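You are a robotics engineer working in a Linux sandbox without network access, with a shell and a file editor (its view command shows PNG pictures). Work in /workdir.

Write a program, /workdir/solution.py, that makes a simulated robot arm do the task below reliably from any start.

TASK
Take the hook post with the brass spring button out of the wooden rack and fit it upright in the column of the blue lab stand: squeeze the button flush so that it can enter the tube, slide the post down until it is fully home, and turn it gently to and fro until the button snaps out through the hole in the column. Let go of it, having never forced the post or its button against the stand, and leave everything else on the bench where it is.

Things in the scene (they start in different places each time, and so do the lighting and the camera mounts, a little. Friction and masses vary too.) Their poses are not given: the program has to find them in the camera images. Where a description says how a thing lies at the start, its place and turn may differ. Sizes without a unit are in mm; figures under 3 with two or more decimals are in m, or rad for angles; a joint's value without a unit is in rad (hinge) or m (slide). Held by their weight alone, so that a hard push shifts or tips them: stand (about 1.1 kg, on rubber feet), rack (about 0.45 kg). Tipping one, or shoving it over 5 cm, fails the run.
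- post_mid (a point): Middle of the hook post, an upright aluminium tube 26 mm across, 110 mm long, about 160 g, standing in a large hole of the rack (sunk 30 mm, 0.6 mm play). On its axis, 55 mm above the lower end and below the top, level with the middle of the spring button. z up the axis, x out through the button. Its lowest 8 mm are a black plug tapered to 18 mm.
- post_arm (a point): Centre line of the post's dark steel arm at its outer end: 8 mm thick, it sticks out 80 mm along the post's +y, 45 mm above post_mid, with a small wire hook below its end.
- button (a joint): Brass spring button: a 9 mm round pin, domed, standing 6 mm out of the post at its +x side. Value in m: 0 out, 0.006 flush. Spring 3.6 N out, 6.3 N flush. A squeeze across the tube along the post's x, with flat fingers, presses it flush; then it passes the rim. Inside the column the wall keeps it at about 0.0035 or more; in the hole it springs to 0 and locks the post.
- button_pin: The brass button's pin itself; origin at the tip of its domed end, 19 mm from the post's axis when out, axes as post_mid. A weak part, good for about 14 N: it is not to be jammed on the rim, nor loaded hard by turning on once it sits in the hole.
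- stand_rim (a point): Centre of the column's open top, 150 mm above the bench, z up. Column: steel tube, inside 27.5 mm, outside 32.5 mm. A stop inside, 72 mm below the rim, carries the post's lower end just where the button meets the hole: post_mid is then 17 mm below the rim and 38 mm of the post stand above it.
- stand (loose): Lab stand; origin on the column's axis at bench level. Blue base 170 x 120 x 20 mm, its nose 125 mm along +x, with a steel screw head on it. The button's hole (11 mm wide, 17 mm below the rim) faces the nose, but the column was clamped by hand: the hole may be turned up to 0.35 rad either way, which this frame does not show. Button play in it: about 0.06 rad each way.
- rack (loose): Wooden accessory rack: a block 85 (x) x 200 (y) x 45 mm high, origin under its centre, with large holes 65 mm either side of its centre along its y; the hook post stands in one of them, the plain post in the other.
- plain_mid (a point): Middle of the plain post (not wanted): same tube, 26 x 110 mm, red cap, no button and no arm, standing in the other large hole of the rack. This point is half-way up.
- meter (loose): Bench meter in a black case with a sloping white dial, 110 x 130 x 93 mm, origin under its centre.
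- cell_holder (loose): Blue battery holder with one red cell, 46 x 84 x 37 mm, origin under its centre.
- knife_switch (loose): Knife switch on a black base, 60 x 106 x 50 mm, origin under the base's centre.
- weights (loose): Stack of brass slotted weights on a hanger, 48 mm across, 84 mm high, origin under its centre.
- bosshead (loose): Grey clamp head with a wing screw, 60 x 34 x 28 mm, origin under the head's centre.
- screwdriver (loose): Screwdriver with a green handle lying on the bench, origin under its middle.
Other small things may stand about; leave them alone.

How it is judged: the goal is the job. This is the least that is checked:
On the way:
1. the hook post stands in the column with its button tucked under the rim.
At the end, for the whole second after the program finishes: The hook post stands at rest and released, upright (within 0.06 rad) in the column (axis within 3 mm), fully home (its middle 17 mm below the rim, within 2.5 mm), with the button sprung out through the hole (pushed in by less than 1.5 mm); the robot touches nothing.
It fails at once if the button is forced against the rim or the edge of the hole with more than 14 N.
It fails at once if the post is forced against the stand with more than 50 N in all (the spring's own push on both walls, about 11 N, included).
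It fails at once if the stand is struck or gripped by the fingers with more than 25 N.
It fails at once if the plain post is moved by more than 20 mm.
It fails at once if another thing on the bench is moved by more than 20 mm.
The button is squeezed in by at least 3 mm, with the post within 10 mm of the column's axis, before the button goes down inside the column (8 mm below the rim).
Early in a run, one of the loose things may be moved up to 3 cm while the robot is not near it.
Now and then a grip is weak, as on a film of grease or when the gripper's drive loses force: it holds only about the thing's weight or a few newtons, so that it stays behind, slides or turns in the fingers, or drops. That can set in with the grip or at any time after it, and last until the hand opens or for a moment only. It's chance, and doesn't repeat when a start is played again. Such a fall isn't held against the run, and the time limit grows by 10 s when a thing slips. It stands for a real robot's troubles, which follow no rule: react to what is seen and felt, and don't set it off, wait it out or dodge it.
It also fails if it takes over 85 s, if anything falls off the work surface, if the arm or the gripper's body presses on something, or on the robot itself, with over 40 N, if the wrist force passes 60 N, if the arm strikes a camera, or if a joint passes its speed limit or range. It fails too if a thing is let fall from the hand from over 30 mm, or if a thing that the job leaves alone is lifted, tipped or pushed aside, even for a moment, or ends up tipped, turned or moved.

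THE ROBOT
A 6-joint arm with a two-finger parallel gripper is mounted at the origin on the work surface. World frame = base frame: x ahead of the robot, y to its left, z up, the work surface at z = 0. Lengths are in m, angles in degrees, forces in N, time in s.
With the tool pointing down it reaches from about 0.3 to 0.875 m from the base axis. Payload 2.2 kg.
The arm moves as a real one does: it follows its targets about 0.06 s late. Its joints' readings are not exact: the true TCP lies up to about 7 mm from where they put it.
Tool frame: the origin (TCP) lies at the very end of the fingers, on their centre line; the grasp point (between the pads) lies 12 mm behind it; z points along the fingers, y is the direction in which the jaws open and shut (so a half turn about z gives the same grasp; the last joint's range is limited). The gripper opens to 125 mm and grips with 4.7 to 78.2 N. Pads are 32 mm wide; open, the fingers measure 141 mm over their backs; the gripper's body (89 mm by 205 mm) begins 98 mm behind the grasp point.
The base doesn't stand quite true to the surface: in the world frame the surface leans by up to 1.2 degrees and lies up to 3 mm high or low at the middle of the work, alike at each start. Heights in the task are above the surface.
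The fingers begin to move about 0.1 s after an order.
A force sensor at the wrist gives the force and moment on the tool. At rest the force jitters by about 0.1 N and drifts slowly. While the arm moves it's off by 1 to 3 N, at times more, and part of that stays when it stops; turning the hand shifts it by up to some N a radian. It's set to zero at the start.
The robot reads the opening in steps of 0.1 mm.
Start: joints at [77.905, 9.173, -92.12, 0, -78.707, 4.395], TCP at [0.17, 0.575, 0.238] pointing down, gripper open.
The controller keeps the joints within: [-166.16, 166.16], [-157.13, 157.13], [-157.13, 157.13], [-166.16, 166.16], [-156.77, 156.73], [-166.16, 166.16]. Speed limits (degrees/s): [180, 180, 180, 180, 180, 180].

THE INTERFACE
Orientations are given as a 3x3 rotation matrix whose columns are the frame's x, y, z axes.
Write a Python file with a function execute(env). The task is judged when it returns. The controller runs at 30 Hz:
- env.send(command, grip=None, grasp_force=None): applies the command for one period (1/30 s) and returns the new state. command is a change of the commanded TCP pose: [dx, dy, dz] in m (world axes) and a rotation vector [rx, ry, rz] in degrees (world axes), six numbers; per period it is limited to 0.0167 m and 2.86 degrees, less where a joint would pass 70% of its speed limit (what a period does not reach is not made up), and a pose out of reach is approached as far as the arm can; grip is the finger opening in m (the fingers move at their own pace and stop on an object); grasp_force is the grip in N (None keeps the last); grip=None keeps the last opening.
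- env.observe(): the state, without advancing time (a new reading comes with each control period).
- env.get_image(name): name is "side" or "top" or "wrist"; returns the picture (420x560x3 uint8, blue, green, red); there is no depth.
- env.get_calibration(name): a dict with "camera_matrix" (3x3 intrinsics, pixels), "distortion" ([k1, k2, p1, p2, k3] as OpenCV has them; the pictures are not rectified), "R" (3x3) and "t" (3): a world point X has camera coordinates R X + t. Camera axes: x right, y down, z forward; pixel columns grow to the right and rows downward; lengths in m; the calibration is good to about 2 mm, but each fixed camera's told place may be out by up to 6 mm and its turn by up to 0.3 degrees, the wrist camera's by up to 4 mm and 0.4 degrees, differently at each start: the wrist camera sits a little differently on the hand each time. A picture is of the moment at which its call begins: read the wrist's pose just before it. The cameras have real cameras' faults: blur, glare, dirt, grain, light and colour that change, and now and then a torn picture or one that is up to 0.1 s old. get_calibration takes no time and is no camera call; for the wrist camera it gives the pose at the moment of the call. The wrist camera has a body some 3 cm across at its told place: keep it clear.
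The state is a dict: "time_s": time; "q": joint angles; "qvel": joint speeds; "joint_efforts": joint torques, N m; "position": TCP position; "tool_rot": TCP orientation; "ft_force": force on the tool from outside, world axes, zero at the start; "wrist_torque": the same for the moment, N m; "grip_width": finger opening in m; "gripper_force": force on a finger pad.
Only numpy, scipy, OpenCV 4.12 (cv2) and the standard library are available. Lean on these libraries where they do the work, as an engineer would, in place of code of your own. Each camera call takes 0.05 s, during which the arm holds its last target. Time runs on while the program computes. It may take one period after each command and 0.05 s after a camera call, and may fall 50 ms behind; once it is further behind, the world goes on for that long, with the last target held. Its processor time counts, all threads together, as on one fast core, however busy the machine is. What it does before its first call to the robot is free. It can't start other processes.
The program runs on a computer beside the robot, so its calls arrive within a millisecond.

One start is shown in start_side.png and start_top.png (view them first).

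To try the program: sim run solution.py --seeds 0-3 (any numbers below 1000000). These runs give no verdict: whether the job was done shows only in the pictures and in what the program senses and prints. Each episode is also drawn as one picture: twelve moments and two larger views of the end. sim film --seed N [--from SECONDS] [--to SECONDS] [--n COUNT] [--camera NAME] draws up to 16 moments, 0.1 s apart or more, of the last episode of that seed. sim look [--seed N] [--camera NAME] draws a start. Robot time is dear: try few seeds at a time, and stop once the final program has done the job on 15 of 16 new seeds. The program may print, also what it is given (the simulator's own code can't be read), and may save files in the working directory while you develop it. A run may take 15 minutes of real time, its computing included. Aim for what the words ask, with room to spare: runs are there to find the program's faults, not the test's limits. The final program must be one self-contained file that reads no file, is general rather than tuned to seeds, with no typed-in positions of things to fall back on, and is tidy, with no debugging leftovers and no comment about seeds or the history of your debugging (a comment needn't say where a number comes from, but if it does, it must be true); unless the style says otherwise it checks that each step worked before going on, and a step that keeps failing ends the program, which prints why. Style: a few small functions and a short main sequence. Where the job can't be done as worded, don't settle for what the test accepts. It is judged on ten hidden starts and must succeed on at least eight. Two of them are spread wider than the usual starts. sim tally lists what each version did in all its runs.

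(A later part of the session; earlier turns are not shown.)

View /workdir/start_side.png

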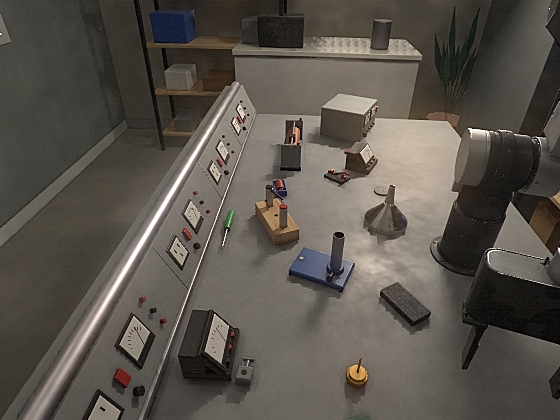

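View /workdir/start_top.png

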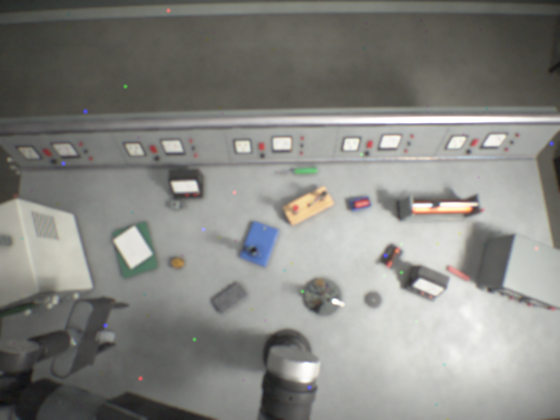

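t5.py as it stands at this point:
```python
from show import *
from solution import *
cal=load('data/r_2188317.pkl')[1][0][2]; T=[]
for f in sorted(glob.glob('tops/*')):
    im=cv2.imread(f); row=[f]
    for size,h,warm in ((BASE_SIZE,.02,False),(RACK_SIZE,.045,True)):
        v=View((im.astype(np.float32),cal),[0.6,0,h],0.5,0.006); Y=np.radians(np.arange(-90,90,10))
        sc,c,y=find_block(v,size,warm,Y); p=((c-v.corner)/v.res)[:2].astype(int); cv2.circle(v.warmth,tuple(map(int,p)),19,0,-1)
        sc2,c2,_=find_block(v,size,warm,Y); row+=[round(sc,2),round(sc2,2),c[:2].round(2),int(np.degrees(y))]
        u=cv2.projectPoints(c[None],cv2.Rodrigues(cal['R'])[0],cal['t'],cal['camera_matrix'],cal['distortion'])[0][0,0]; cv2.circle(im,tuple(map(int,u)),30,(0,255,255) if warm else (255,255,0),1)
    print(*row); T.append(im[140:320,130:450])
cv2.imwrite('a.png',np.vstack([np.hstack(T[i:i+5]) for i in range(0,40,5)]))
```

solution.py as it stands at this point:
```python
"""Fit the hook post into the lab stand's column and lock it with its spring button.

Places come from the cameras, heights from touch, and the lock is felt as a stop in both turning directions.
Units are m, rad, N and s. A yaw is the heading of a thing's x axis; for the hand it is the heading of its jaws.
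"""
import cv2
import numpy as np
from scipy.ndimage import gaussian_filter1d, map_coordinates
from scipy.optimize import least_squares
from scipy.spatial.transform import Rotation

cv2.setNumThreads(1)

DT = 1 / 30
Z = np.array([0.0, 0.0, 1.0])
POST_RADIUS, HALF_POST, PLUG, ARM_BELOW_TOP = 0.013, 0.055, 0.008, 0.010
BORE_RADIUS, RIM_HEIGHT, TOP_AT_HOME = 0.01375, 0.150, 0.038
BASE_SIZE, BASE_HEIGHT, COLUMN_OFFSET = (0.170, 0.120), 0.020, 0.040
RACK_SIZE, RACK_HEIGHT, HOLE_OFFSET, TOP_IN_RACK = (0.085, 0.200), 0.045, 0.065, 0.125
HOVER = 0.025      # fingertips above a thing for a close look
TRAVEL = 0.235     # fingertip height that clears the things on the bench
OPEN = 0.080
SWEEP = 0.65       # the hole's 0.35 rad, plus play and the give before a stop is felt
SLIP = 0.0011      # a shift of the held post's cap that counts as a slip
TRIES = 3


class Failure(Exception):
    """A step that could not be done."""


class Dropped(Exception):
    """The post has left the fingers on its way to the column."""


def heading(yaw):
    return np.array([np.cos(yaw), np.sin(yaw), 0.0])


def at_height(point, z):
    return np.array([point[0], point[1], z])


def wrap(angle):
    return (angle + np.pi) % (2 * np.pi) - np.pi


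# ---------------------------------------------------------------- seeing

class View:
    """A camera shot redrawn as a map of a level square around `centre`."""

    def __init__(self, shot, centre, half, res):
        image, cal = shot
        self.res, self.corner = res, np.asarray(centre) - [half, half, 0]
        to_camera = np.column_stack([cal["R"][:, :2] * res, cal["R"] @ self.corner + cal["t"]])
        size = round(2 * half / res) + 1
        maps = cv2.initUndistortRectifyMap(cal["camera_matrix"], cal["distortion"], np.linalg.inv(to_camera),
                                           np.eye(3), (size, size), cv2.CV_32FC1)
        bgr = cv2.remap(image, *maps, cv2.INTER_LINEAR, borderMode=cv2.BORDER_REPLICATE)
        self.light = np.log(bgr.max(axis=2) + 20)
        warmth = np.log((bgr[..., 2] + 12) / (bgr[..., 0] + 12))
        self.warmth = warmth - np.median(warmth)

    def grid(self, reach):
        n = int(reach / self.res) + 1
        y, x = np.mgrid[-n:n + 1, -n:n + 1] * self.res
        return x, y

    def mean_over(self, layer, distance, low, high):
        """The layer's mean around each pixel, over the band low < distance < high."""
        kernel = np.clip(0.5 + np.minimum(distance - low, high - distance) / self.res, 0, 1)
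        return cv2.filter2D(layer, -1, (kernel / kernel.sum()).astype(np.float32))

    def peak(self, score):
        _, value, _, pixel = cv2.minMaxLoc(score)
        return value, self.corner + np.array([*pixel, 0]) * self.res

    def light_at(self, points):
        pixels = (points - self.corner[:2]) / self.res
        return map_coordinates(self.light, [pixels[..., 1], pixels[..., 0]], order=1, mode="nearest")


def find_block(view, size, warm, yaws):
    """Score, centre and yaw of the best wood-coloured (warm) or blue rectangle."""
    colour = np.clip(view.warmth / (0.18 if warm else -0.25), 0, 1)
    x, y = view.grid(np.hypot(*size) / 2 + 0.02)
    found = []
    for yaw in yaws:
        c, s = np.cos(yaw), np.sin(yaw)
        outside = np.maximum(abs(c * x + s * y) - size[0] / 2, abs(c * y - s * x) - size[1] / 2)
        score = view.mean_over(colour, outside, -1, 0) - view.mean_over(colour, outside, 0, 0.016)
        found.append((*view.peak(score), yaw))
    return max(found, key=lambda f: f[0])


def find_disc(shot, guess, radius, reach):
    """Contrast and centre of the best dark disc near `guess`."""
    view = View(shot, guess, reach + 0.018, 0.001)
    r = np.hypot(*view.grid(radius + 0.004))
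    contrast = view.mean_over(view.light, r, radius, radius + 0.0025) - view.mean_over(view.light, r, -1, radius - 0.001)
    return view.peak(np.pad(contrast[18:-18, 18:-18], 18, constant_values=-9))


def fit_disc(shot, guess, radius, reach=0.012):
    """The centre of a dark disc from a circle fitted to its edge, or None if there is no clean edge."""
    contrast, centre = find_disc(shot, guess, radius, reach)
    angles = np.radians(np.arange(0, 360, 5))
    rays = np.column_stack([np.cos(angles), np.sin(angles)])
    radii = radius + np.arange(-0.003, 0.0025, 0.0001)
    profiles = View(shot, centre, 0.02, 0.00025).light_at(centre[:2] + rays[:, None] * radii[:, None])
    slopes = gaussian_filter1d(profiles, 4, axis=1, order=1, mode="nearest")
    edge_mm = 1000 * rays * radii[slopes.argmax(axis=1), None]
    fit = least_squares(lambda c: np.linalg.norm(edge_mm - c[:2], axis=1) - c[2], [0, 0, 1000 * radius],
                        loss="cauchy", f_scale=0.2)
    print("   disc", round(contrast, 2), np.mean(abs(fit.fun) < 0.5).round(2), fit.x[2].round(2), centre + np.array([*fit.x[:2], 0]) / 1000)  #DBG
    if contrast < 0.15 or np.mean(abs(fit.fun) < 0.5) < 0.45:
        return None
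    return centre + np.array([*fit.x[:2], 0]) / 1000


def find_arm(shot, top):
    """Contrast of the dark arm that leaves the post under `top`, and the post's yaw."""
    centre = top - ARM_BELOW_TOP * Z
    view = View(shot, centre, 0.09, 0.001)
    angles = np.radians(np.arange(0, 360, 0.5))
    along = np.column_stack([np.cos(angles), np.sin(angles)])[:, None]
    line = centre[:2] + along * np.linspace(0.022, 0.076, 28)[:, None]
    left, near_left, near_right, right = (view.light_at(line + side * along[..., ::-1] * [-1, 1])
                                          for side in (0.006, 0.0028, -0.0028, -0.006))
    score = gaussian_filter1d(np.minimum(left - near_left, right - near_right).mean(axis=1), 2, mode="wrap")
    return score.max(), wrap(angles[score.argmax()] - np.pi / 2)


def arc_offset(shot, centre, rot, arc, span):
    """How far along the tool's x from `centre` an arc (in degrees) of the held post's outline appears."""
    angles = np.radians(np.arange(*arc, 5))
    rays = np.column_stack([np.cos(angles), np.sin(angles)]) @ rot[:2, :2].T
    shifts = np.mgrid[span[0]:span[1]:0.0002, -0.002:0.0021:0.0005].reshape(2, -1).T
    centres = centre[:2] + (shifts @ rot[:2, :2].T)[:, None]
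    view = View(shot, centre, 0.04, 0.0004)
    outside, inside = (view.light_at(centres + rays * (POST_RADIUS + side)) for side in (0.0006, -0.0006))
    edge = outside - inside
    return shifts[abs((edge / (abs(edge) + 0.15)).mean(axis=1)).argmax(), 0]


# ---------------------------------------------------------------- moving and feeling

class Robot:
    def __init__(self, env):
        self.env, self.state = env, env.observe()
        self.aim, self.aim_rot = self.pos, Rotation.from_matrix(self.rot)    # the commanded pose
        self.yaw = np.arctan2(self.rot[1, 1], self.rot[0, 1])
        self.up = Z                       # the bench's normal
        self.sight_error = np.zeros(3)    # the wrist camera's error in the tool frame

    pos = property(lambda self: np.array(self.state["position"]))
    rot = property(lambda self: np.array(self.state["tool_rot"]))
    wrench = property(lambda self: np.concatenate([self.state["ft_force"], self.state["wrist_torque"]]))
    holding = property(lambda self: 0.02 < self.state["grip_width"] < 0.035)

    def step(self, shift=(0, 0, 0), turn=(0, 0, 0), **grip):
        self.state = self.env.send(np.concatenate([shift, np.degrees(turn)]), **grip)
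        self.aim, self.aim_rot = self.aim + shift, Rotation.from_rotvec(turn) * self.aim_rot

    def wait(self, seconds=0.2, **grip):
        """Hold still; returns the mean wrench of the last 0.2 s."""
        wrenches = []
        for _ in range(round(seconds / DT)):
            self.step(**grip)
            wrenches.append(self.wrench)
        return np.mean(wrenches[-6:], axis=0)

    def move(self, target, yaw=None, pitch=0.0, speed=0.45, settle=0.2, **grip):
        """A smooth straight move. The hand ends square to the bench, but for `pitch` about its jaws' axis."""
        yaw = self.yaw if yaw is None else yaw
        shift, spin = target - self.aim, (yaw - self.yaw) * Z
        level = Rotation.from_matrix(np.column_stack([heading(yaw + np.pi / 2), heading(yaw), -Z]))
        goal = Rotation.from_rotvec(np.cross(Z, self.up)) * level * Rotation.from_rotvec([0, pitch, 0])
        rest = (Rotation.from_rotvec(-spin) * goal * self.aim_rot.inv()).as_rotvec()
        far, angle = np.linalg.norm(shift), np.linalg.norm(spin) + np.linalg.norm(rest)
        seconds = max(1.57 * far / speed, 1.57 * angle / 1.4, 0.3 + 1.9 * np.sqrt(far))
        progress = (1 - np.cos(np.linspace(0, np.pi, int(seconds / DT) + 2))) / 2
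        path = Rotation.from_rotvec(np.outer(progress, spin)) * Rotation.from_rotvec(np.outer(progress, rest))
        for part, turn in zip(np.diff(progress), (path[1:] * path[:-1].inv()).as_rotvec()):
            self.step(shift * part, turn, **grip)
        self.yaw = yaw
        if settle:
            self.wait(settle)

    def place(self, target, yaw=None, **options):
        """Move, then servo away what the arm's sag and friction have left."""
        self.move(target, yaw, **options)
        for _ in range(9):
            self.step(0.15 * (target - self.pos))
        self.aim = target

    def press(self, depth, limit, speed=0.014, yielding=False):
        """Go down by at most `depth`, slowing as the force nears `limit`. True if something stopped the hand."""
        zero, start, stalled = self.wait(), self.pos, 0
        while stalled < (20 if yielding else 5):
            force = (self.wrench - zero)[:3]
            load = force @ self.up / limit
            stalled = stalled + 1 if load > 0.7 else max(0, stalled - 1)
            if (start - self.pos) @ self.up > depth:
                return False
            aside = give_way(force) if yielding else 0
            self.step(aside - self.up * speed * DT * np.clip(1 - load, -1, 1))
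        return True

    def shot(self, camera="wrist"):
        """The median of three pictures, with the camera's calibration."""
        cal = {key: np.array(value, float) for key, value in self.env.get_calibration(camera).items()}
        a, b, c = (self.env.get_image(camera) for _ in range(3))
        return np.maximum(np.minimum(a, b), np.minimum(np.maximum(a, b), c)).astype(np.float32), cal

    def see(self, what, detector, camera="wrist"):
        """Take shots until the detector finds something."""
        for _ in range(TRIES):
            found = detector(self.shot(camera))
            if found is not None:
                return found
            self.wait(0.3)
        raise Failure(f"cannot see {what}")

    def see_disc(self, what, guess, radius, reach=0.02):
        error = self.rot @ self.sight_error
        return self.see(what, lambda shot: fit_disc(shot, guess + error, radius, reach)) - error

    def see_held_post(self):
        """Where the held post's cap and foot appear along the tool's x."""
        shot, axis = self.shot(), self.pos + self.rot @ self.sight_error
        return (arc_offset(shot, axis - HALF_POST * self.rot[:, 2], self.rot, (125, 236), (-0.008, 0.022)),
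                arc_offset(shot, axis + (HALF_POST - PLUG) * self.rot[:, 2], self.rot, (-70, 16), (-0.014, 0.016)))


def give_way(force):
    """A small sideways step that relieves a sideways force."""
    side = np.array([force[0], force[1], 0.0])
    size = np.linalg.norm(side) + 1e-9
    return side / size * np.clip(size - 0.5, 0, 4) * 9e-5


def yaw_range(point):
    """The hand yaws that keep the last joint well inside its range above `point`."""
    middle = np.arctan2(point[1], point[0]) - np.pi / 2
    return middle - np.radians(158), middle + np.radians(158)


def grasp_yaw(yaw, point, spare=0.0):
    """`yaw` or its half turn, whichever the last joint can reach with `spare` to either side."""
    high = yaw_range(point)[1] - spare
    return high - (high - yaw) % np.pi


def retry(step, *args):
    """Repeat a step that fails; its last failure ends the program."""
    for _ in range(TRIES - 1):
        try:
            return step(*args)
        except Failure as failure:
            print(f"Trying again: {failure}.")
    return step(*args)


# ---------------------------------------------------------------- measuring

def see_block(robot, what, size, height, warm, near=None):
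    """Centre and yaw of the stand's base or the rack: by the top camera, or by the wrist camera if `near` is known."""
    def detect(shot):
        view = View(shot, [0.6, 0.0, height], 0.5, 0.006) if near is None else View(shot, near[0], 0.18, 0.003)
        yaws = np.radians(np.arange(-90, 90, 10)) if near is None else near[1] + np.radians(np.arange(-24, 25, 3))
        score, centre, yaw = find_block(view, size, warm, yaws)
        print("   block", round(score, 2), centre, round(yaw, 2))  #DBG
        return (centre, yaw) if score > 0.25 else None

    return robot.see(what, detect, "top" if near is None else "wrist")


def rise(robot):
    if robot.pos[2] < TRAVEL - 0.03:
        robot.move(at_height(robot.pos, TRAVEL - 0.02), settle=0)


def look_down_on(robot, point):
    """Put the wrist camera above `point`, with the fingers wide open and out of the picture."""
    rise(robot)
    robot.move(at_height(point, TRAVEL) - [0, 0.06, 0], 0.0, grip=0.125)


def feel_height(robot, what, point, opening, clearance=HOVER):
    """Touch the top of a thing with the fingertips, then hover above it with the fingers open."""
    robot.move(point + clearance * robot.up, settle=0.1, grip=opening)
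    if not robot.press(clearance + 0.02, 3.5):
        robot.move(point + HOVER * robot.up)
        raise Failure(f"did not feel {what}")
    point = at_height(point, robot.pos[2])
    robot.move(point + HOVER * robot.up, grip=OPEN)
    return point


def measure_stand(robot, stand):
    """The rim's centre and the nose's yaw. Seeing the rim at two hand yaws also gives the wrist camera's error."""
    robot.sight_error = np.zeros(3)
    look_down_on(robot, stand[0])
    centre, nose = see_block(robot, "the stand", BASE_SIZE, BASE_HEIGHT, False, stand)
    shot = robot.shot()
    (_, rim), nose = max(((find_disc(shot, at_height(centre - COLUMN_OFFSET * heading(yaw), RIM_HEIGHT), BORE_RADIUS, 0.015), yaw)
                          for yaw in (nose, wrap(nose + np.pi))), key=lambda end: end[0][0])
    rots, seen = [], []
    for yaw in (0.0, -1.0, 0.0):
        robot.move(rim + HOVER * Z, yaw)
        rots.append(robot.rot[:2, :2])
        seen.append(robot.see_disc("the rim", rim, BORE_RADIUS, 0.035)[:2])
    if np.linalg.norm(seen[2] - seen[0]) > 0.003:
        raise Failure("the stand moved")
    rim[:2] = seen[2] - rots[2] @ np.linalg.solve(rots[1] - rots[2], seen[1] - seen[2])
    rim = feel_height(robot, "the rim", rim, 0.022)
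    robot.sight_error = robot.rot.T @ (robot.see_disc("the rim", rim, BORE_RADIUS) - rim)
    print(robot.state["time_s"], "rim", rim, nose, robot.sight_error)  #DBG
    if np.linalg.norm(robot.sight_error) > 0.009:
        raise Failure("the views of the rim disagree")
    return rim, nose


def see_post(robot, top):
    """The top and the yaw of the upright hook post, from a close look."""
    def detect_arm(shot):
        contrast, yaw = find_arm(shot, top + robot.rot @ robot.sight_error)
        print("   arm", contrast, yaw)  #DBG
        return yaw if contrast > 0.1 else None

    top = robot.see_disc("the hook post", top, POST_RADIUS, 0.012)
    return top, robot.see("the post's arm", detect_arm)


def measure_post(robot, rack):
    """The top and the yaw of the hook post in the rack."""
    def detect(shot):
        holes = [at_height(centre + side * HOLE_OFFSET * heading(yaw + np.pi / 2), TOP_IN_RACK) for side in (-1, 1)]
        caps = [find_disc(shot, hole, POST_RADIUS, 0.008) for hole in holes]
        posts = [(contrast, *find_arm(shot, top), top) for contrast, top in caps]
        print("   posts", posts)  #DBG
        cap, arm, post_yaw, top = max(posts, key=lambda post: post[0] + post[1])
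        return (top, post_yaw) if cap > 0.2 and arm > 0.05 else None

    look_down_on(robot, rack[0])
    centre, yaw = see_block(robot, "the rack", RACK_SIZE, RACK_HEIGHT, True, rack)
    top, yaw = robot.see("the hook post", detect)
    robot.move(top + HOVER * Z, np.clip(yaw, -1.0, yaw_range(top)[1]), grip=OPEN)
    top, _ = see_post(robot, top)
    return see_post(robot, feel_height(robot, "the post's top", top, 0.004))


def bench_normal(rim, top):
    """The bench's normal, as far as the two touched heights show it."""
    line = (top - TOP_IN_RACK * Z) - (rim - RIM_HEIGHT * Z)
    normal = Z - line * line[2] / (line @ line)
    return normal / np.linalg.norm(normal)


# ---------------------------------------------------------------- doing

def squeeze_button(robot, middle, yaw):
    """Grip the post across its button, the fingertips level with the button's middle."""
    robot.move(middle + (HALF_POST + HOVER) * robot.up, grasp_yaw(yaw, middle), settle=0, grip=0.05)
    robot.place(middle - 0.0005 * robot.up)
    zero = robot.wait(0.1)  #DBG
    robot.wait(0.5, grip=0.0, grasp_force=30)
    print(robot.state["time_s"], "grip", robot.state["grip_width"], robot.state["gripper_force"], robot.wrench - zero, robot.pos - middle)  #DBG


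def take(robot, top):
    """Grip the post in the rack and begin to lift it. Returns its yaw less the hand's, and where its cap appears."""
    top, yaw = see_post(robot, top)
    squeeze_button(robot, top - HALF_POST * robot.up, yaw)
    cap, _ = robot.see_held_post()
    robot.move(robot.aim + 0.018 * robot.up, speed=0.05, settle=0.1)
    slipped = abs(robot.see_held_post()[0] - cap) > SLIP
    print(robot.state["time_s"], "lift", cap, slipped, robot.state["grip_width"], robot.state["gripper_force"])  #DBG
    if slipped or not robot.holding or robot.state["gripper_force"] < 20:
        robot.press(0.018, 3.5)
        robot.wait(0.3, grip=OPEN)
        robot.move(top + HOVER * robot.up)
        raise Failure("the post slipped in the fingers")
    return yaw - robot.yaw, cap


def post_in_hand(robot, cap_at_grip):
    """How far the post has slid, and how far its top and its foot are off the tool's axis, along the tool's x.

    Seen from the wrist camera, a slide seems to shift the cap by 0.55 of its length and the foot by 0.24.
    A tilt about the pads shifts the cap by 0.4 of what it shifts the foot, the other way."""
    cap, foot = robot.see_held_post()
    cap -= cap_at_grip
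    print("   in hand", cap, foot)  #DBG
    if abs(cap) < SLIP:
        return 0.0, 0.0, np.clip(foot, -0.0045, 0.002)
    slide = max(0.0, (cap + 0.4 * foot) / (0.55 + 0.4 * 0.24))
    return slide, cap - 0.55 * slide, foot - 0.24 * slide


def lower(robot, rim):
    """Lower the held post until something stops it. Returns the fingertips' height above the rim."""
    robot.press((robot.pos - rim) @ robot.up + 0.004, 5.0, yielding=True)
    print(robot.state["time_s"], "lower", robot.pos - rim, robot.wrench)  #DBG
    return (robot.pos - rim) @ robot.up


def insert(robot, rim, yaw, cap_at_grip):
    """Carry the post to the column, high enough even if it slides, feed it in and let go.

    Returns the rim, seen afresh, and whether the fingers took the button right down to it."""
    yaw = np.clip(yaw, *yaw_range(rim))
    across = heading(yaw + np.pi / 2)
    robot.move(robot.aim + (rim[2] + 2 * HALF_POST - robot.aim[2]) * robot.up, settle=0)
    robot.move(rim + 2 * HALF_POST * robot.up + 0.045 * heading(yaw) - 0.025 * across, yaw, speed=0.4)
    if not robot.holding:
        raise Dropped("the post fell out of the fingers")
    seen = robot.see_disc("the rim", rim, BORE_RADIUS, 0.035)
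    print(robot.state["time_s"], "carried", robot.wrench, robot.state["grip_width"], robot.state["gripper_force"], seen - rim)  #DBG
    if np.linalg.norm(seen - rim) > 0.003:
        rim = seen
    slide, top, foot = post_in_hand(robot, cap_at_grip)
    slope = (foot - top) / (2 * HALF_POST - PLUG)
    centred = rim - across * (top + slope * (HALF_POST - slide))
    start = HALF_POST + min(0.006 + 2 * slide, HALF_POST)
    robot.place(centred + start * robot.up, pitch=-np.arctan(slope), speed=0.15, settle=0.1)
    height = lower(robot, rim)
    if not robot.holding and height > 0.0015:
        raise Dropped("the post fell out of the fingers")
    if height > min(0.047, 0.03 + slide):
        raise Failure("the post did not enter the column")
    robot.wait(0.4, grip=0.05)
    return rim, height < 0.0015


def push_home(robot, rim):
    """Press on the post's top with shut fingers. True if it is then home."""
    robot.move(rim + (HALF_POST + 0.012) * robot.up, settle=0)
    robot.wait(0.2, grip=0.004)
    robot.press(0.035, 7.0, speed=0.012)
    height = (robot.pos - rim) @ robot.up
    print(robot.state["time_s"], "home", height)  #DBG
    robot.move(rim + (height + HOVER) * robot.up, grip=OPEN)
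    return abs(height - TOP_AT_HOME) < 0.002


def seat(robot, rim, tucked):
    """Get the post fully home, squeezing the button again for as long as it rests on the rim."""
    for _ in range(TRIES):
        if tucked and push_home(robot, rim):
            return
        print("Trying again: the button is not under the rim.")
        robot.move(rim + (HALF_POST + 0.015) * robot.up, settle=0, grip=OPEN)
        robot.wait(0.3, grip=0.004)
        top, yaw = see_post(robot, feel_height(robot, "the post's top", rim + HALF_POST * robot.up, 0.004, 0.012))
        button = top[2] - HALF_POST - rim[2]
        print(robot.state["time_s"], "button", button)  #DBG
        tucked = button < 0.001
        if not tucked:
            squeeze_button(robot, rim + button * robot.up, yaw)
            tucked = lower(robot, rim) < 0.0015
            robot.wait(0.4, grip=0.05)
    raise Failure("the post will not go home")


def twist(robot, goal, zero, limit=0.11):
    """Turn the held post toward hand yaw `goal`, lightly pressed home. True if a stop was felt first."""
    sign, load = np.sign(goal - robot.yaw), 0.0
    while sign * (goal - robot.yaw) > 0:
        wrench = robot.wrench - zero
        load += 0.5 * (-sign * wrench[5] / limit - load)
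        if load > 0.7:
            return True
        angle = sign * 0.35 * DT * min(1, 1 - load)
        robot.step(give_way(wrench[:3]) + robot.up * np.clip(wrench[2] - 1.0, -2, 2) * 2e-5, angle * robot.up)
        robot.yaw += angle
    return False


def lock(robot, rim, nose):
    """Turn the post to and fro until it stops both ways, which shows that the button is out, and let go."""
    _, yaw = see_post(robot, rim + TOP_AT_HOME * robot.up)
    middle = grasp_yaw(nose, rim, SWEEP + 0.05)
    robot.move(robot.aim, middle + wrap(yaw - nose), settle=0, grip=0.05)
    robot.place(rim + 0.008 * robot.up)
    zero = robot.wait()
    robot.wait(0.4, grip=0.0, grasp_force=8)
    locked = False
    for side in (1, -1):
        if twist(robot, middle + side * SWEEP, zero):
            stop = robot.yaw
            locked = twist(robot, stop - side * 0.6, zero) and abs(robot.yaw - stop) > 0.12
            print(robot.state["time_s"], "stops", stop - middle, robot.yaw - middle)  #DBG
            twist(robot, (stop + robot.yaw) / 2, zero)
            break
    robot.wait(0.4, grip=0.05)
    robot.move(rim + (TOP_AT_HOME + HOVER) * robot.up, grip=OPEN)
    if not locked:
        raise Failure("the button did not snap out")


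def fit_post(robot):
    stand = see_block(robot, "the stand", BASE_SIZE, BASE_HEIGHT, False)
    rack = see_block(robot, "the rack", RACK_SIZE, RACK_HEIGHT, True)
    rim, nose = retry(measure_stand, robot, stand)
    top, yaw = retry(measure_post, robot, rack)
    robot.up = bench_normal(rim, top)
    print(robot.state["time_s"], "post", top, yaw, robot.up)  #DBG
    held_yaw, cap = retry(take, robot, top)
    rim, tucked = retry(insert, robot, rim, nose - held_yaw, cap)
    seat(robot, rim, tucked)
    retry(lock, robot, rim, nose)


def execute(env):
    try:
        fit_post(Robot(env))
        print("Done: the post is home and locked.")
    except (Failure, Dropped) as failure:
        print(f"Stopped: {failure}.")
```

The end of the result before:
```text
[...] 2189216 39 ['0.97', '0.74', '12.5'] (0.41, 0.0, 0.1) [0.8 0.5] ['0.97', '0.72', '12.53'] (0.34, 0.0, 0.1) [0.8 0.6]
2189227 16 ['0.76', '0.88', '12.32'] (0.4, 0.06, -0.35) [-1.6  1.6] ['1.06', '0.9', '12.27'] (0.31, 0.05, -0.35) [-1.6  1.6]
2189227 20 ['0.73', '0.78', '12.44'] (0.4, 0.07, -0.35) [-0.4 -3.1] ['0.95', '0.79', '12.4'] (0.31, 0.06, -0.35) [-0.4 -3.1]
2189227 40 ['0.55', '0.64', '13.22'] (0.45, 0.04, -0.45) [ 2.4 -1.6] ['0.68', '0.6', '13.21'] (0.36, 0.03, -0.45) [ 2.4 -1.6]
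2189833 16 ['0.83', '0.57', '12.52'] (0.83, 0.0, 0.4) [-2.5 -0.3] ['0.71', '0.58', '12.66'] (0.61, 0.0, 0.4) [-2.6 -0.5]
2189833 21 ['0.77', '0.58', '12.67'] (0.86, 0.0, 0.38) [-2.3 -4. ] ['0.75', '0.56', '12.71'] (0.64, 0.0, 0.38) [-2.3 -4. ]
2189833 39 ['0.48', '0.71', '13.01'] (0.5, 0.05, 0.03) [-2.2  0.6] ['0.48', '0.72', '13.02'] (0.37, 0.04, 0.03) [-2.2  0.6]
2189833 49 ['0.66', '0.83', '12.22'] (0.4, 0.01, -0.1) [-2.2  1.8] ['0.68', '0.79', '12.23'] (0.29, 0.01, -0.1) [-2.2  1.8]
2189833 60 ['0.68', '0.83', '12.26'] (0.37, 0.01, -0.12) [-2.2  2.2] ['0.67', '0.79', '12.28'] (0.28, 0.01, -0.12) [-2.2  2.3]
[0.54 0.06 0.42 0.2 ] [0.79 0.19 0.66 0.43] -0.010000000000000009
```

```bash
cd /workdir; for w in 0.3 0.4 0.5; do sed -i -E "s/\([0-9.]+ if warm else -[0-9.]+\)/($w if warm else -0.3)/" solution.py; python3 t5.py | awk '{gsub(/\[[^]]*\]/,""); print $2,$3,$5,$6}' | python3 -c "
import sys,numpy as np
a=np.loadtxt(sys.stdin);print($w,a.min(0),a.max(0),(a[:,2]-a[:,3]).min())"; done
cat > solution.py <<'E'
"""Fit the hook post into the lab stand's column and lock it with its spring button.

Places come from the cameras, heights from touch, and the lock is felt as a stop in both turning directions.
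Units are m, rad, N and s. A yaw is the heading of a thing's x axis; for the hand it is the heading of its jaws.
"""
import cv2
import numpy as np
from scipy.ndimage import gaussian_filter1d, map_coordinates
from scipy.optimize import least_squares
from scipy.spatial.transform import Rotation

cv2.setNumThreads(1)

DT = 1 / 30
Z = np.array([0.0, 0.0, 1.0])
POST_RADIUS, HALF_POST, PLUG, ARM_BELOW_TOP = 0.013, 0.055, 0.008, 0.010
BORE_RADIUS, RIM_HEIGHT, COLUMN_OFFSET = 0.01375, 0.150, 0.040
HOLE_OFFSET, TOP_IN_RACK = 0.065, 0.125
STAND = dict(name="the stand", size=(0.170, 0.120), height=0.020, warmth=-0.3)
RACK = dict(name="the rack", size=(0.085, 0.200), height=0.045, warmth=0.3)

TOP_AT_HOME = 0.038   # the post's top above the rim when it is home
TOP_TUCKED = 0.0565   # below this the button is under the rim
HOVER = 0.025         # fingertips above a thing for a close look
TRAVEL = 0.235        # fingertip height that clears the things on the bench
OPEN = 0.080
SWEEP = 0.65          # the hole's 0.35 rad, plus play and the give before a stop is felt
SLIP = 0.0011         # a shift of the held post's cap that counts as a slip
TRIES = 4
LAST_TRY = 73.0       # the latest time at which another try is begun


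class Failure(Exception):
    """A step that could not be done."""


class Dropped(Exception):
    """The post has left the fingers on its way to the column."""


def heading(yaw):
    return np.array([np.cos(yaw), np.sin(yaw), 0.0])


def at_height(point, z):
    return np.array([point[0], point[1], z])


def wrap(angle):
    return (angle + np.pi) % (2 * np.pi) - np.pi


# ---------------------------------------------------------------- seeing

class View:
    """A camera shot redrawn as a map of a level square around `centre`, in brightness and in red-over-blue."""

    def __init__(self, shot, centre, half, res):
        image, cal = shot
        self.res, self.corner = res, np.asarray(centre) - [half, half, 0]
        to_camera = np.column_stack([cal["R"][:, :2] * res, cal["R"] @ self.corner + cal["t"]])
        size = round(2 * half / res) + 1
        maps = cv2.initUndistortRectifyMap(cal["camera_matrix"], cal["distortion"], np.linalg.inv(to_camera),
                                           np.eye(3), (size, size), cv2.CV_32FC1)
        bgr = cv2.remap(image, *maps, cv2.INTER_LINEAR, borderMode=cv2.BORDER_REPLICATE)
        value = bgr.max(axis=2)
        dark, bright = np.percentile(value, [1, 95])
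        self.light = np.log(np.maximum(value - dark, 0) + 0.2 * (bright - dark) + 3)
        warmth = np.log((bgr[..., 2] + 12) / (bgr[..., 0] + 12))
        self.warmth = warmth - np.median(warmth)

    def grid(self, reach):
        n = int(reach / self.res) + 1
        y, x = np.mgrid[-n:n + 1, -n:n + 1] * self.res
        return x, y

    def mean_over(self, layer, distance, low, high):
        """The layer's mean around each pixel, over the band low < distance < high."""
        kernel = np.clip(0.5 + np.minimum(distance - low, high - distance) / self.res, 0, 1)
        return cv2.filter2D(layer, -1, kernel / kernel.sum())

    def peak(self, score, border=1):
        _, value, _, pixel = cv2.minMaxLoc(score[border:-border, border:-border])
        return value, self.corner + np.array([pixel[0] + border, pixel[1] + border, 0]) * self.res

    def light_at(self, points):
        pixels = (points - self.corner[:2]) / self.res
        return map_coordinates(self.light, [pixels[..., 1], pixels[..., 0]], order=1, mode="nearest")


def find_block(view, block, yaws):
    """Centre and yaw of the rectangle that best fits the block's size and colour, or None."""
    colour = np.clip(view.warmth / block["warmth"], 0, 1)
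    half_x, half_y = np.array(block["size"]) / 2
    x, y = view.grid(np.hypot(half_x, half_y) + 0.02)
    found = []
    for yaw in yaws:
        c, s = np.cos(yaw), np.sin(yaw)
        outside = np.maximum(abs(c * x + s * y) - half_x, abs(c * y - s * x) - half_y)
        contrast = view.mean_over(colour, outside, -1, 0) - view.mean_over(colour, outside, 0, 0.016)
        found.append((*view.peak(contrast), yaw))
    score, centre, yaw = max(found, key=lambda fit: fit[0])
    return (centre, yaw) if score > 0.22 else None


def find_disc(shot, guess, radius, reach):
    """Contrast and centre of the best dark disc within `reach` of `guess`."""
    view = View(shot, guess, reach + 0.018, 0.001)
    r = np.hypot(*view.grid(radius + 0.004))
    around = view.mean_over(view.light, r, radius, radius + 0.0025)
    return view.peak(around - view.mean_over(view.light, r, -1, radius - 0.001), border=18)


def fit_disc(shot, guess, radius, reach):
    """The centre of a dark disc from a circle fitted to its edge, or None if there is no clean edge."""
    contrast, centre = find_disc(shot, guess, radius, reach)
    angles = np.radians(np.arange(0, 360, 5))
    rays = np.column_stack([np.cos(angles), np.sin(angles)])
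    radii = radius + np.arange(-0.003, 0.0025, 0.0001)
    profiles = View(shot, centre, 0.02, 0.00025).light_at(centre[:2] + rays[:, None] * radii[:, None])
    slopes = gaussian_filter1d(profiles, 4, axis=1, order=1, mode="nearest")
    edge_mm = 1000 * rays * radii[slopes.argmax(axis=1), None]
    fit = least_squares(lambda c: np.linalg.norm(edge_mm - c[:2], axis=1) - c[2], [0, 0, 1000 * radius],
                        loss="cauchy", f_scale=0.2)
    if contrast < 0.2 or np.mean(abs(fit.fun) < 0.5) < 0.35:
        return None
    return centre + np.array([*fit.x[:2], 0]) / 1000


def find_arm(shot, top):
    """Contrast of the dark arm that leaves the post under `top`, and the post's yaw."""
    centre = top - ARM_BELOW_TOP * Z
    view = View(shot, centre, 0.09, 0.001)
    angles = np.radians(np.arange(0, 360, 0.5))
    along = np.column_stack([np.cos(angles), np.sin(angles)])[:, None]
    line = centre[:2] + along * np.linspace(0.022, 0.076, 28)[:, None]
    left, near_left, near_right, right = (view.light_at(line + side * along[..., ::-1] * [-1, 1])
                                          for side in (0.006, 0.0028, -0.0028, -0.006))
    score = gaussian_filter1d(np.minimum(left - near_left, right - near_right).mean(axis=1), 2, mode="wrap")
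    return score.max(), wrap(angles[score.argmax()] - np.pi / 2)


def arc_offset(shot, centre, rot, arc, span):
    """How far along the tool's x from `centre` an arc (in degrees) of the held post's outline appears."""
    angles = np.radians(np.arange(*arc, 5))
    rays = np.column_stack([np.cos(angles), np.sin(angles)]) @ rot[:2, :2].T
    shifts = np.mgrid[span[0]:span[1]:0.0002, -0.002:0.0021:0.0005].reshape(2, -1).T
    centres = centre[:2] + (shifts @ rot[:2, :2].T)[:, None]
    view = View(shot, centre, 0.04, 0.0004)
    outside, inside = (view.light_at(centres + rays * (POST_RADIUS + side)) for side in (0.0006, -0.0006))
    edge = outside - inside
    return shifts[abs((edge / (abs(edge) + 0.15)).mean(axis=1)).argmax(), 0]


# ---------------------------------------------------------------- moving and feeling

class Robot:
    def __init__(self, env):
        self.env, self.state = env, env.observe()
        self.aim, self.aim_rot = self.pos, Rotation.from_matrix(self.rot)    # the commanded pose
        self.yaw = np.arctan2(self.rot[1, 1], self.rot[0, 1])
        self.up = Z                       # the bench's normal
        self.sight_error = np.zeros(3)    # the wrist camera's error in the tool frame

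    pos = property(lambda self: np.array(self.state["position"]))
    rot = property(lambda self: np.array(self.state["tool_rot"]))
    wrench = property(lambda self: np.concatenate([self.state["ft_force"], self.state["wrist_torque"]]))
    holding = property(lambda self: 0.02 < self.state["grip_width"] < 0.035)

    def above(self, point):
        return (self.pos - point) @ self.up

    def step(self, shift=(0, 0, 0), turn=(0, 0, 0), **grip):
        self.state = self.env.send(np.concatenate([shift, np.degrees(turn)]), **grip)
        self.aim, self.aim_rot = self.aim + shift, Rotation.from_rotvec(turn) * self.aim_rot

    def wait(self, seconds, **grip):
        """Hold still; returns the mean wrench meanwhile."""
        wrenches = [self.wrench]
        for _ in range(round(seconds / DT)):
            self.step(**grip)
            wrenches.append(self.wrench)
        return np.mean(wrenches, axis=0)

    def move(self, target, yaw=None, pitch=0.0, speed=0.45, settle=0.2, **grip):
        """A smooth straight move. The hand ends square to the bench, but for `pitch` about its jaws' axis."""
        yaw = self.yaw if yaw is None else yaw
        shift, spin = target - self.aim, (yaw - self.yaw) * Z
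        level = Rotation.from_matrix(np.column_stack([heading(yaw + np.pi / 2), heading(yaw), -Z]))
        goal = Rotation.from_rotvec(np.cross(Z, self.up)) * level * Rotation.from_rotvec([0, pitch, 0])
        rest = (Rotation.from_rotvec(-spin) * goal * self.aim_rot.inv()).as_rotvec()
        far, angle = np.linalg.norm(shift), np.linalg.norm(spin) + np.linalg.norm(rest)
        seconds = max(np.pi / 2 * max(far / speed, angle / 1.4), 0.3 + 1.9 * np.sqrt(far))
        progress = (1 - np.cos(np.linspace(0, np.pi, int(seconds / DT) + 2))) / 2
        path = Rotation.from_rotvec(np.outer(progress, spin)) * Rotation.from_rotvec(np.outer(progress, rest))
        for part, turn in zip(np.diff(progress), (path[1:] * path[:-1].inv()).as_rotvec()):
            self.step(shift * part, turn, **grip)
        self.yaw = yaw
        self.wait(settle)

    def place(self, target, **options):
        """Move, then servo away what the arm's sag and friction have left."""
        self.move(target, **options)
        for _ in range(9):
            self.step(0.15 * (target - self.pos))
        self.aim = target

    def press(self, depth, limit, yielding=False):
        """Go down by at most `depth`, slowing as the force nears `limit`. True if something stopped the hand."""
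        zero, start, stalled = self.wait(0.2), self.pos, 0
        while stalled < (20 if yielding else 5):
            if self.above(start) < -depth:
                return False
            force = (self.wrench - zero)[:3]
            load = force @ self.up / limit
            stalled = stalled + 1 if load > 0.7 else max(0, stalled - 1)
            self.step(yielding * give_way(force) - self.up * 0.014 * DT * np.clip(1 - load, -1, 1))
        return True

    def shot(self, camera="wrist"):
        """The median of three pictures, with the camera's calibration."""
        cal = {key: np.array(value, float) for key, value in self.env.get_calibration(camera).items()}
        a, b, c = (self.env.get_image(camera) for _ in range(3))
        return np.maximum(np.minimum(a, b), np.minimum(np.maximum(a, b), c)).astype(np.float32), cal


def give_way(force):
    """A small sideways step that relieves a sideways force."""
    side = at_height(force, 0.0)
    size = np.linalg.norm(side) + 1e-9
    return side / size * np.clip(size - 0.5, 0, 4) * 9e-5


def reachable(yaw, point):
    """The hand yaw nearest to `yaw` that the last joint allows above `point`."""
    middle = np.arctan2(point[1], point[0]) - np.radians(86)
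    return middle + np.clip(wrap(yaw - middle), -np.radians(161), np.radians(161))


def retry(step, robot, *args, on=Failure):
    """Repeat a step that fails, while there are tries and time left."""
    for tries_left in reversed(range(TRIES)):
        try:
            return step(robot, *args)
        except on as failure:
            if not tries_left or robot.state["time_s"] > LAST_TRY:
                raise
            print(f"At {robot.state['time_s']:.0f} s, trying again: {failure}.")


# ---------------------------------------------------------------- measuring

def see(robot, what, detector, camera="wrist"):
    """Take shots until the detector finds something."""
    for _ in range(TRIES):
        found = detector(robot.shot(camera))
        if found is not None:
            return found
        robot.wait(0.3)
    raise Failure(f"cannot see {what}")


def see_disc(robot, what, guess, radius, reach):
    error = robot.rot @ robot.sight_error
    return see(robot, what, lambda shot: fit_disc(shot, guess + error, radius, reach)) - error


def see_post_yaw(robot, top):
    def detect(shot):
        contrast, yaw = find_arm(shot, top + robot.rot @ robot.sight_error)
        return yaw if contrast > 0.08 else None

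    return see(robot, "the post's arm", detect)


def see_held_post(robot):
    """Where the held post's cap and foot appear along the tool's x."""
    shot, rot = robot.shot(), robot.rot
    tips = robot.pos + rot @ robot.sight_error
    return (arc_offset(shot, tips - HALF_POST * rot[:, 2], rot, (125, 236), (-0.008, 0.022)),
            arc_offset(shot, tips + (HALF_POST - PLUG) * rot[:, 2], rot, (-70, 16), (-0.014, 0.016)))


def spot(robot, block):
    """The block's rough centre and yaw, from the top camera."""
    def detect(shot):
        workspace = View(shot, [0.6, 0.0, block["height"]], 0.5, 0.006)
        return find_block(workspace, block, np.radians(np.arange(-90, 90, 10)))

    return see(robot, block["name"], detect, "top")


def survey(robot, block, rough):
    """Bring the wrist camera above the block; returns the block's centre and yaw."""
    centre, yaws = rough[0], rough[1] + np.radians(np.arange(-24, 25, 3))
    if robot.pos[2] < TRAVEL - 0.03:
        robot.move(at_height(robot.pos, TRAVEL - 0.02), settle=0)
    robot.move(at_height(centre, TRAVEL) - [0, 0.06, 0], 0.0, grip=0.125)
    return see(robot, block["name"], lambda shot: find_block(View(shot, centre, 0.18, 0.003), block, yaws))


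def feel_height(robot, what, point, opening):
    """Touch the top of a thing with the fingertips, then hover above it with the fingers open."""
    robot.move(point + HOVER * robot.up, settle=0.1, grip=opening)
    felt = robot.press(HOVER + 0.02, 3.5)
    point = at_height(point, robot.pos[2]) if felt else point
    robot.move(point + HOVER * robot.up, settle=0)
    robot.wait(0.35, grip=OPEN)
    if not felt:
        raise Failure(f"did not feel {what}")
    return point


def measure_stand(robot, rough):
    """The rim's centre and the nose's yaw. Seeing the rim at two hand yaws also gives the wrist camera's error."""
    robot.sight_error = np.zeros(3)
    centre, yaw = survey(robot, STAND, rough)
    shot, centre = robot.shot(), at_height(centre, RIM_HEIGHT)
    ends = [(*find_disc(shot, centre - COLUMN_OFFSET * heading(nose), BORE_RADIUS, 0.015), nose)
            for nose in (yaw, wrap(yaw + np.pi))]
    _, rim, nose = max(ends, key=lambda end: end[0])
    rots, seen = [], []
    for hand_yaw in (0.0, -1.0, 0.0):
        robot.move(rim + HOVER * Z, hand_yaw)
        rots.append(robot.rot[:2, :2])
        seen.append(see_disc(robot, "the rim", rim, BORE_RADIUS, 0.035)[:2])
    if np.linalg.norm(seen[2] - seen[0]) > 0.002:
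        raise Failure("the stand moved")
    rim[:2] = seen[2] - rots[2] @ np.linalg.solve(rots[1] - rots[2], seen[1] - seen[2])
    rim = feel_height(robot, "the rim", rim, 0.022)
    robot.sight_error = robot.rot.T @ (see_disc(robot, "the rim", rim, BORE_RADIUS, 0.02) - rim)
    if np.linalg.norm(robot.sight_error) > 0.009:
        raise Failure("the views of the rim disagree")
    return rim, nose


def measure_post(robot, rough):
    """The top of the hook post: of the rack's two posts, the one with a dark cap and an arm."""
    def detect(shot):
        holes = (centre + side * HOLE_OFFSET * heading(yaw + np.pi / 2) for side in (-1, 1))
        caps = (find_disc(shot, at_height(hole, TOP_IN_RACK), POST_RADIUS, 0.008) for hole in holes)
        cap, arm, post_yaw, top = max(((cap, *find_arm(shot, top), top) for cap, top in caps),
                                      key=lambda post: post[0] + post[1])
        return (top, post_yaw) if cap > 0.25 and arm > 0.08 else None

    centre, yaw = survey(robot, RACK, rough)
    top, post_yaw = see(robot, "the hook post standing in the rack", detect)
    robot.move(top + HOVER * Z, reachable(post_yaw, top), grip=OPEN)
    return feel_height(robot, "the post's top", see_disc(robot, "the hook post", top, POST_RADIUS, 0.012), 0.004)


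def bench_normal(rim, top):
    """The bench's normal, as far as the two touched heights show it."""
    line = (top - TOP_IN_RACK * Z) - (rim - RIM_HEIGHT * Z)
    normal = Z - line * line[2] / (line @ line)
    return normal / np.linalg.norm(normal)


def post_in_hand(robot, cap_at_grip):
    """How far the post has slid, and how far its top and its foot are off the tool's axis, along the tool's x.

    Seen from the wrist camera, a slide seems to shift the cap by 0.55 of its length and the foot by 0.24.
    A tilt about the pads shifts the cap by 0.4 of what it shifts the foot, the other way."""
    cap, foot = see_held_post(robot)
    cap -= cap_at_grip
    if abs(cap) < SLIP:
        return 0.0, 0.0, np.clip(foot, -0.005, 0.002)    # no more than its lean in the rack
    slide = max(0.0, (cap + 0.4 * foot) / (0.55 + 0.4 * 0.24))
    return slide, cap - 0.55 * slide, foot - 0.24 * slide


# ---------------------------------------------------------------- doing

def squeeze_button(robot, middle, yaw):
    """Grip the post across its button, the fingertips level with the button's middle."""
    robot.move(middle + (HALF_POST + HOVER) * robot.up, reachable(yaw, middle), settle=0, grip=0.05)
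    robot.place(middle - 0.0005 * robot.up)
    robot.wait(0.5, grip=0.0, grasp_force=30)


def take(robot, top):
    """Grip the post in the rack and begin to lift it. Returns its yaw less the hand's, and where its cap appears."""
    top = see_disc(robot, "the hook post", top, POST_RADIUS, 0.012)
    yaw = see_post_yaw(robot, top)
    squeeze_button(robot, top - HALF_POST * robot.up, yaw)
    cap, _ = see_held_post(robot)
    robot.move(robot.aim + 0.018 * robot.up, speed=0.05, settle=0.1)
    if abs(see_held_post(robot)[0] - cap) > SLIP or not robot.holding or robot.state["gripper_force"] < 20:
        robot.press(0.018, 3.5)
        robot.wait(0.3, grip=OPEN)
        robot.move(top + HOVER * robot.up)
        raise Failure("the post slipped in the fingers")
    return yaw - robot.yaw, cap


def let_go(robot):
    """Release the post in the column and put the shut fingers above it."""
    robot.wait(0.4, grip=0.05)
    robot.move(robot.aim + (HALF_POST + 0.014) * robot.up, settle=0)
    robot.wait(0.2, grip=0.004)


def insert(robot, rim, yaw, cap_at_grip):
    """Carry the post to the column, high enough even if it slides, and feed it in. Returns the rim, seen afresh."""
    yaw = reachable(yaw, rim)
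    across = heading(yaw + np.pi / 2)
    robot.move(robot.aim + (2 * HALF_POST - robot.above(rim)) * robot.up, settle=0)
    if robot.holding:
        robot.move(rim + 2 * HALF_POST * robot.up + 0.045 * heading(yaw) - 0.025 * across, yaw, speed=0.4)
    if not robot.holding:
        raise Dropped("the post fell out of the fingers")
    seen = see_disc(robot, "the rim", rim, BORE_RADIUS, 0.035)
    rim = seen if np.linalg.norm(seen - rim) > 0.003 else rim
    slide, top, foot = post_in_hand(robot, cap_at_grip)
    slope = (foot - top) / (2 * HALF_POST - PLUG)
    start = HALF_POST + min(0.006 + 2 * slide, HALF_POST)
    centred = rim - across * (top + slope * (HALF_POST - slide))
    robot.place(centred + start * robot.up, pitch=-np.arctan(slope), speed=0.15, settle=0.1)
    robot.press(start + 0.004, 5.0, yielding=True)
    height = robot.above(rim)
    if not robot.holding and not TOP_AT_HOME - 0.002 < height < HALF_POST + 0.007:
        raise Dropped("the post fell out of the fingers")
    if robot.holding and height > 0.025 and height - post_in_hand(robot, cap_at_grip)[0] > 0.025:
        raise Failure("the post did not enter the column")
    let_go(robot)
    return rim


def bring_to_column(robot, rack, rim, nose):
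    """Take the post from the rack to the column, its button toward the stand's nose."""
    top = retry(measure_post, robot, rack)
    robot.up = bench_normal(rim, top)
    held_yaw, cap = retry(take, robot, top)
    return retry(insert, robot, rim, nose - held_yaw, cap)


def push_home(robot, rim):
    """Press on the post's top: lightly at first, and firmly only once the button is under the rim.

    If the button rests on the rim, squeeze it in again and leave the pressing to the next try."""
    robot.press(robot.above(rim) - TOP_AT_HOME + 0.004, 3.5)
    if TOP_AT_HOME + 0.001 < robot.above(rim) < TOP_TUCKED:
        robot.press(robot.above(rim) - TOP_AT_HOME + 0.004, 7.0)
    top = robot.above(rim)
    robot.move(rim + (top + HOVER) * robot.up, settle=0)
    if abs(top - TOP_AT_HOME) < 0.0015:
        robot.wait(0.35, grip=OPEN)
        return
    if top >= TOP_TUCKED:
        robot.wait(0.35, grip=OPEN)
        squeeze_button(robot, rim + (top - HALF_POST) * robot.up, see_post_yaw(robot, rim + top * robot.up))
        robot.press(robot.above(rim) + 0.004, 5.0, yielding=True)
        let_go(robot)
    raise Failure(f"the post stopped {1000 * (top - TOP_AT_HOME):.0f} mm short of home")


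def twist(robot, goal, zero, limit=0.11):
    """Turn the held post toward hand yaw `goal`, lightly pressed home. True if a stop was felt first."""
    goal, load = robot.yaw + wrap(goal - robot.yaw), 0.0
    sign = np.sign(goal - robot.yaw)
    while sign * (goal - robot.yaw) > 0 and sign * robot.state["q"][5] > -164:
        wrench = robot.wrench - zero
        load += 0.5 * (-sign * wrench[5] / limit - load)
        if load > 0.7:
            return True
        angle = sign * 0.35 * DT * min(1, 1 - load)
        robot.step(give_way(wrench[:3]) + robot.up * np.clip(wrench[2] - 1.0, -2, 2) * 2e-5, angle * robot.up)
        robot.yaw += angle
    return False


def lock(robot, rim, nose):
    """Turn the post to and fro until it stops both ways, which shows that the button is out, and let go."""
    yaw = see_post_yaw(robot, rim + TOP_AT_HOME * robot.up)
    lag = np.clip(wrap(reachable(nose + SWEEP, rim) - nose - SWEEP), -0.35, 0)    # leaves the last joint room
    robot.move(robot.aim, reachable(yaw + lag, rim), settle=0, grip=0.05)
    robot.place(rim + 0.008 * robot.up)
    zero, middle = robot.wait(0.2), nose + robot.yaw - yaw
    robot.wait(0.4, grip=0.0, grasp_force=8)
    locked = False
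    for side in (1, -1):
        if twist(robot, middle + side * SWEEP, zero):
            stop = robot.yaw
            locked = twist(robot, stop - side * 0.6, zero) and abs(robot.yaw - stop) > 0.12
            twist(robot, (stop + robot.yaw) / 2, zero)
            break
    robot.wait(0.4, grip=0.05)
    robot.move(rim + (TOP_AT_HOME + HOVER) * robot.up, grip=OPEN)
    if not locked:
        raise Failure("did not feel the button lock")


def execute(env):
    robot = Robot(env)
    try:
        stand, rack = spot(robot, STAND), spot(robot, RACK)
        rim, nose = retry(measure_stand, robot, stand)
        rim = retry(bring_to_column, robot, rack, rim, nose, on=Dropped)
        retry(push_home, robot, rim)
        retry(lock, robot, rim, nose)
        print("Done: the post is home and locked.")
    except (Failure, Dropped) as failure:
        print(f"Stopped: {failure}.")
E
cat > inject.py <<'E'

_insert, _held, _press, _lock = insert, post_in_hand, Robot.press, lock
import os
MODE = open('mode.txt').read().strip()
_done = []
def post_in_hand(robot, cap):
    r = _held(robot, cap); print("  in hand", np.round(r, 4)); return r
def _p(self, *a, **k):
    r = _press(self, *a, **k); print("  press", self.state["time_s"], self.pos, self.wrench[:3], self.state["grip_width"]); return r
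Robot.press = _p
def insert(robot, rim, yaw, cap):
    if not _done:
        _done.append(1)
        robot.move(robot.aim + 0.075 * robot.up)
        n = int(MODE)
        w = robot.state["grip_width"]
        for _ in range(n): robot.step(grip=0.0275)
        robot.wait(0.4, grip=0.0, grasp_force=30); print("  injected", robot.state["grip_width"]); robot.shot()
    return _insert(robot, rim, yaw, cap)
def lock(robot, rim, nose):
    _lock(robot, rim, nose); print("END", robot.state["time_s"], robot.state["q"])
    robot.move(robot.pos + 0.03 * heading(robot.yaw), robot.yaw - 1.57); robot.shot()
E
cat solution.py inject.py logwrap.py > dev.py; echo 2 > mode.txt; sim run dev.py --seeds 124;  echo 3 > mode.txt; sim run dev.py --seeds 110
```

```text
0.3 [0.46 0.05 0.46 0.15] [0.79 0.17 0.71 0.33] 0.2
0.4 [0.46 0.05 0.4  0.12] [0.79 0.17 0.72 0.3 ] 0.16000000000000003
0.5 [0.46 0.05 0.32 0.1 ] [0.79 0.17 0.63 0.28] 0.1
seed 124: ran (51.07 s)
  peaks (forces smoothed over 0.04 s; joint_speed as a share of its limit): {'wrist_N': 5.78, 'joint_speed': 0.44}
  printed:
      press 11.85 [ 0.4451 -0.3069  0.1418] [-0.9822  1.0589  5.7723] 0.022047999999999998
      press 20.15 [0.5298 0.1355 0.1217] [-0.6846  0.2247  4.799 ] 0.004056
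      injected 0.02548
      in hand [ 0.     0.    -0.002]
      press 36.1667 [ 0.444  -0.3057  0.1414] [0.0561 0.1332 3.0883] 0.02548
      press 40.5 [ 0.4435 -0.3063  0.1797] [-0.8681  0.1266  5.1595] 0.004056
    END 47.6167 [ -30.2616    1.9905 -103.3057    0.6962  -74.7512 -116.5357]
    Done: the post is home and locked.
    log data/r_2194509.pkl
seed 124 drawn, picture: /workdir/pics/film_19_124.png
1 run
seed 110: ran (50.3 s)
  peaks (forces smoothed over 0.04 s; joint_speed as a share of its limit): {'wrist_N': 5.81, 'joint_speed': 0.44}
  printed:
      press 11.45 [ 0.5573 -0.1904  0.1418] [-0.6756  0.6778  4.7135] 0.022047999999999998
      press 19.4833 [0.6184 0.0089 0.1183] [-0.5135  0.6793  5.1079] 0.004056
      injected 0.02548
      in hand [ 0.      0.     -0.0012]
      press 34.9333 [ 0.5559 -0.189   0.1414] [0.4968 0.6192 2.8182] 0.02548
      press 39.3 [ 0.5554 -0.1893  0.1797] [-0.5891  0.8535  4.8151] 0.004056
    END 46.85 [ -14.7579    8.4275  -96.4333    0.5097  -74.962  -112.8699]
    Done: the post is home and locked.
    log data/r_2195335.pkl
seed 110 drawn, picture: /workdir/pics/film_20_110.png
1 run
```

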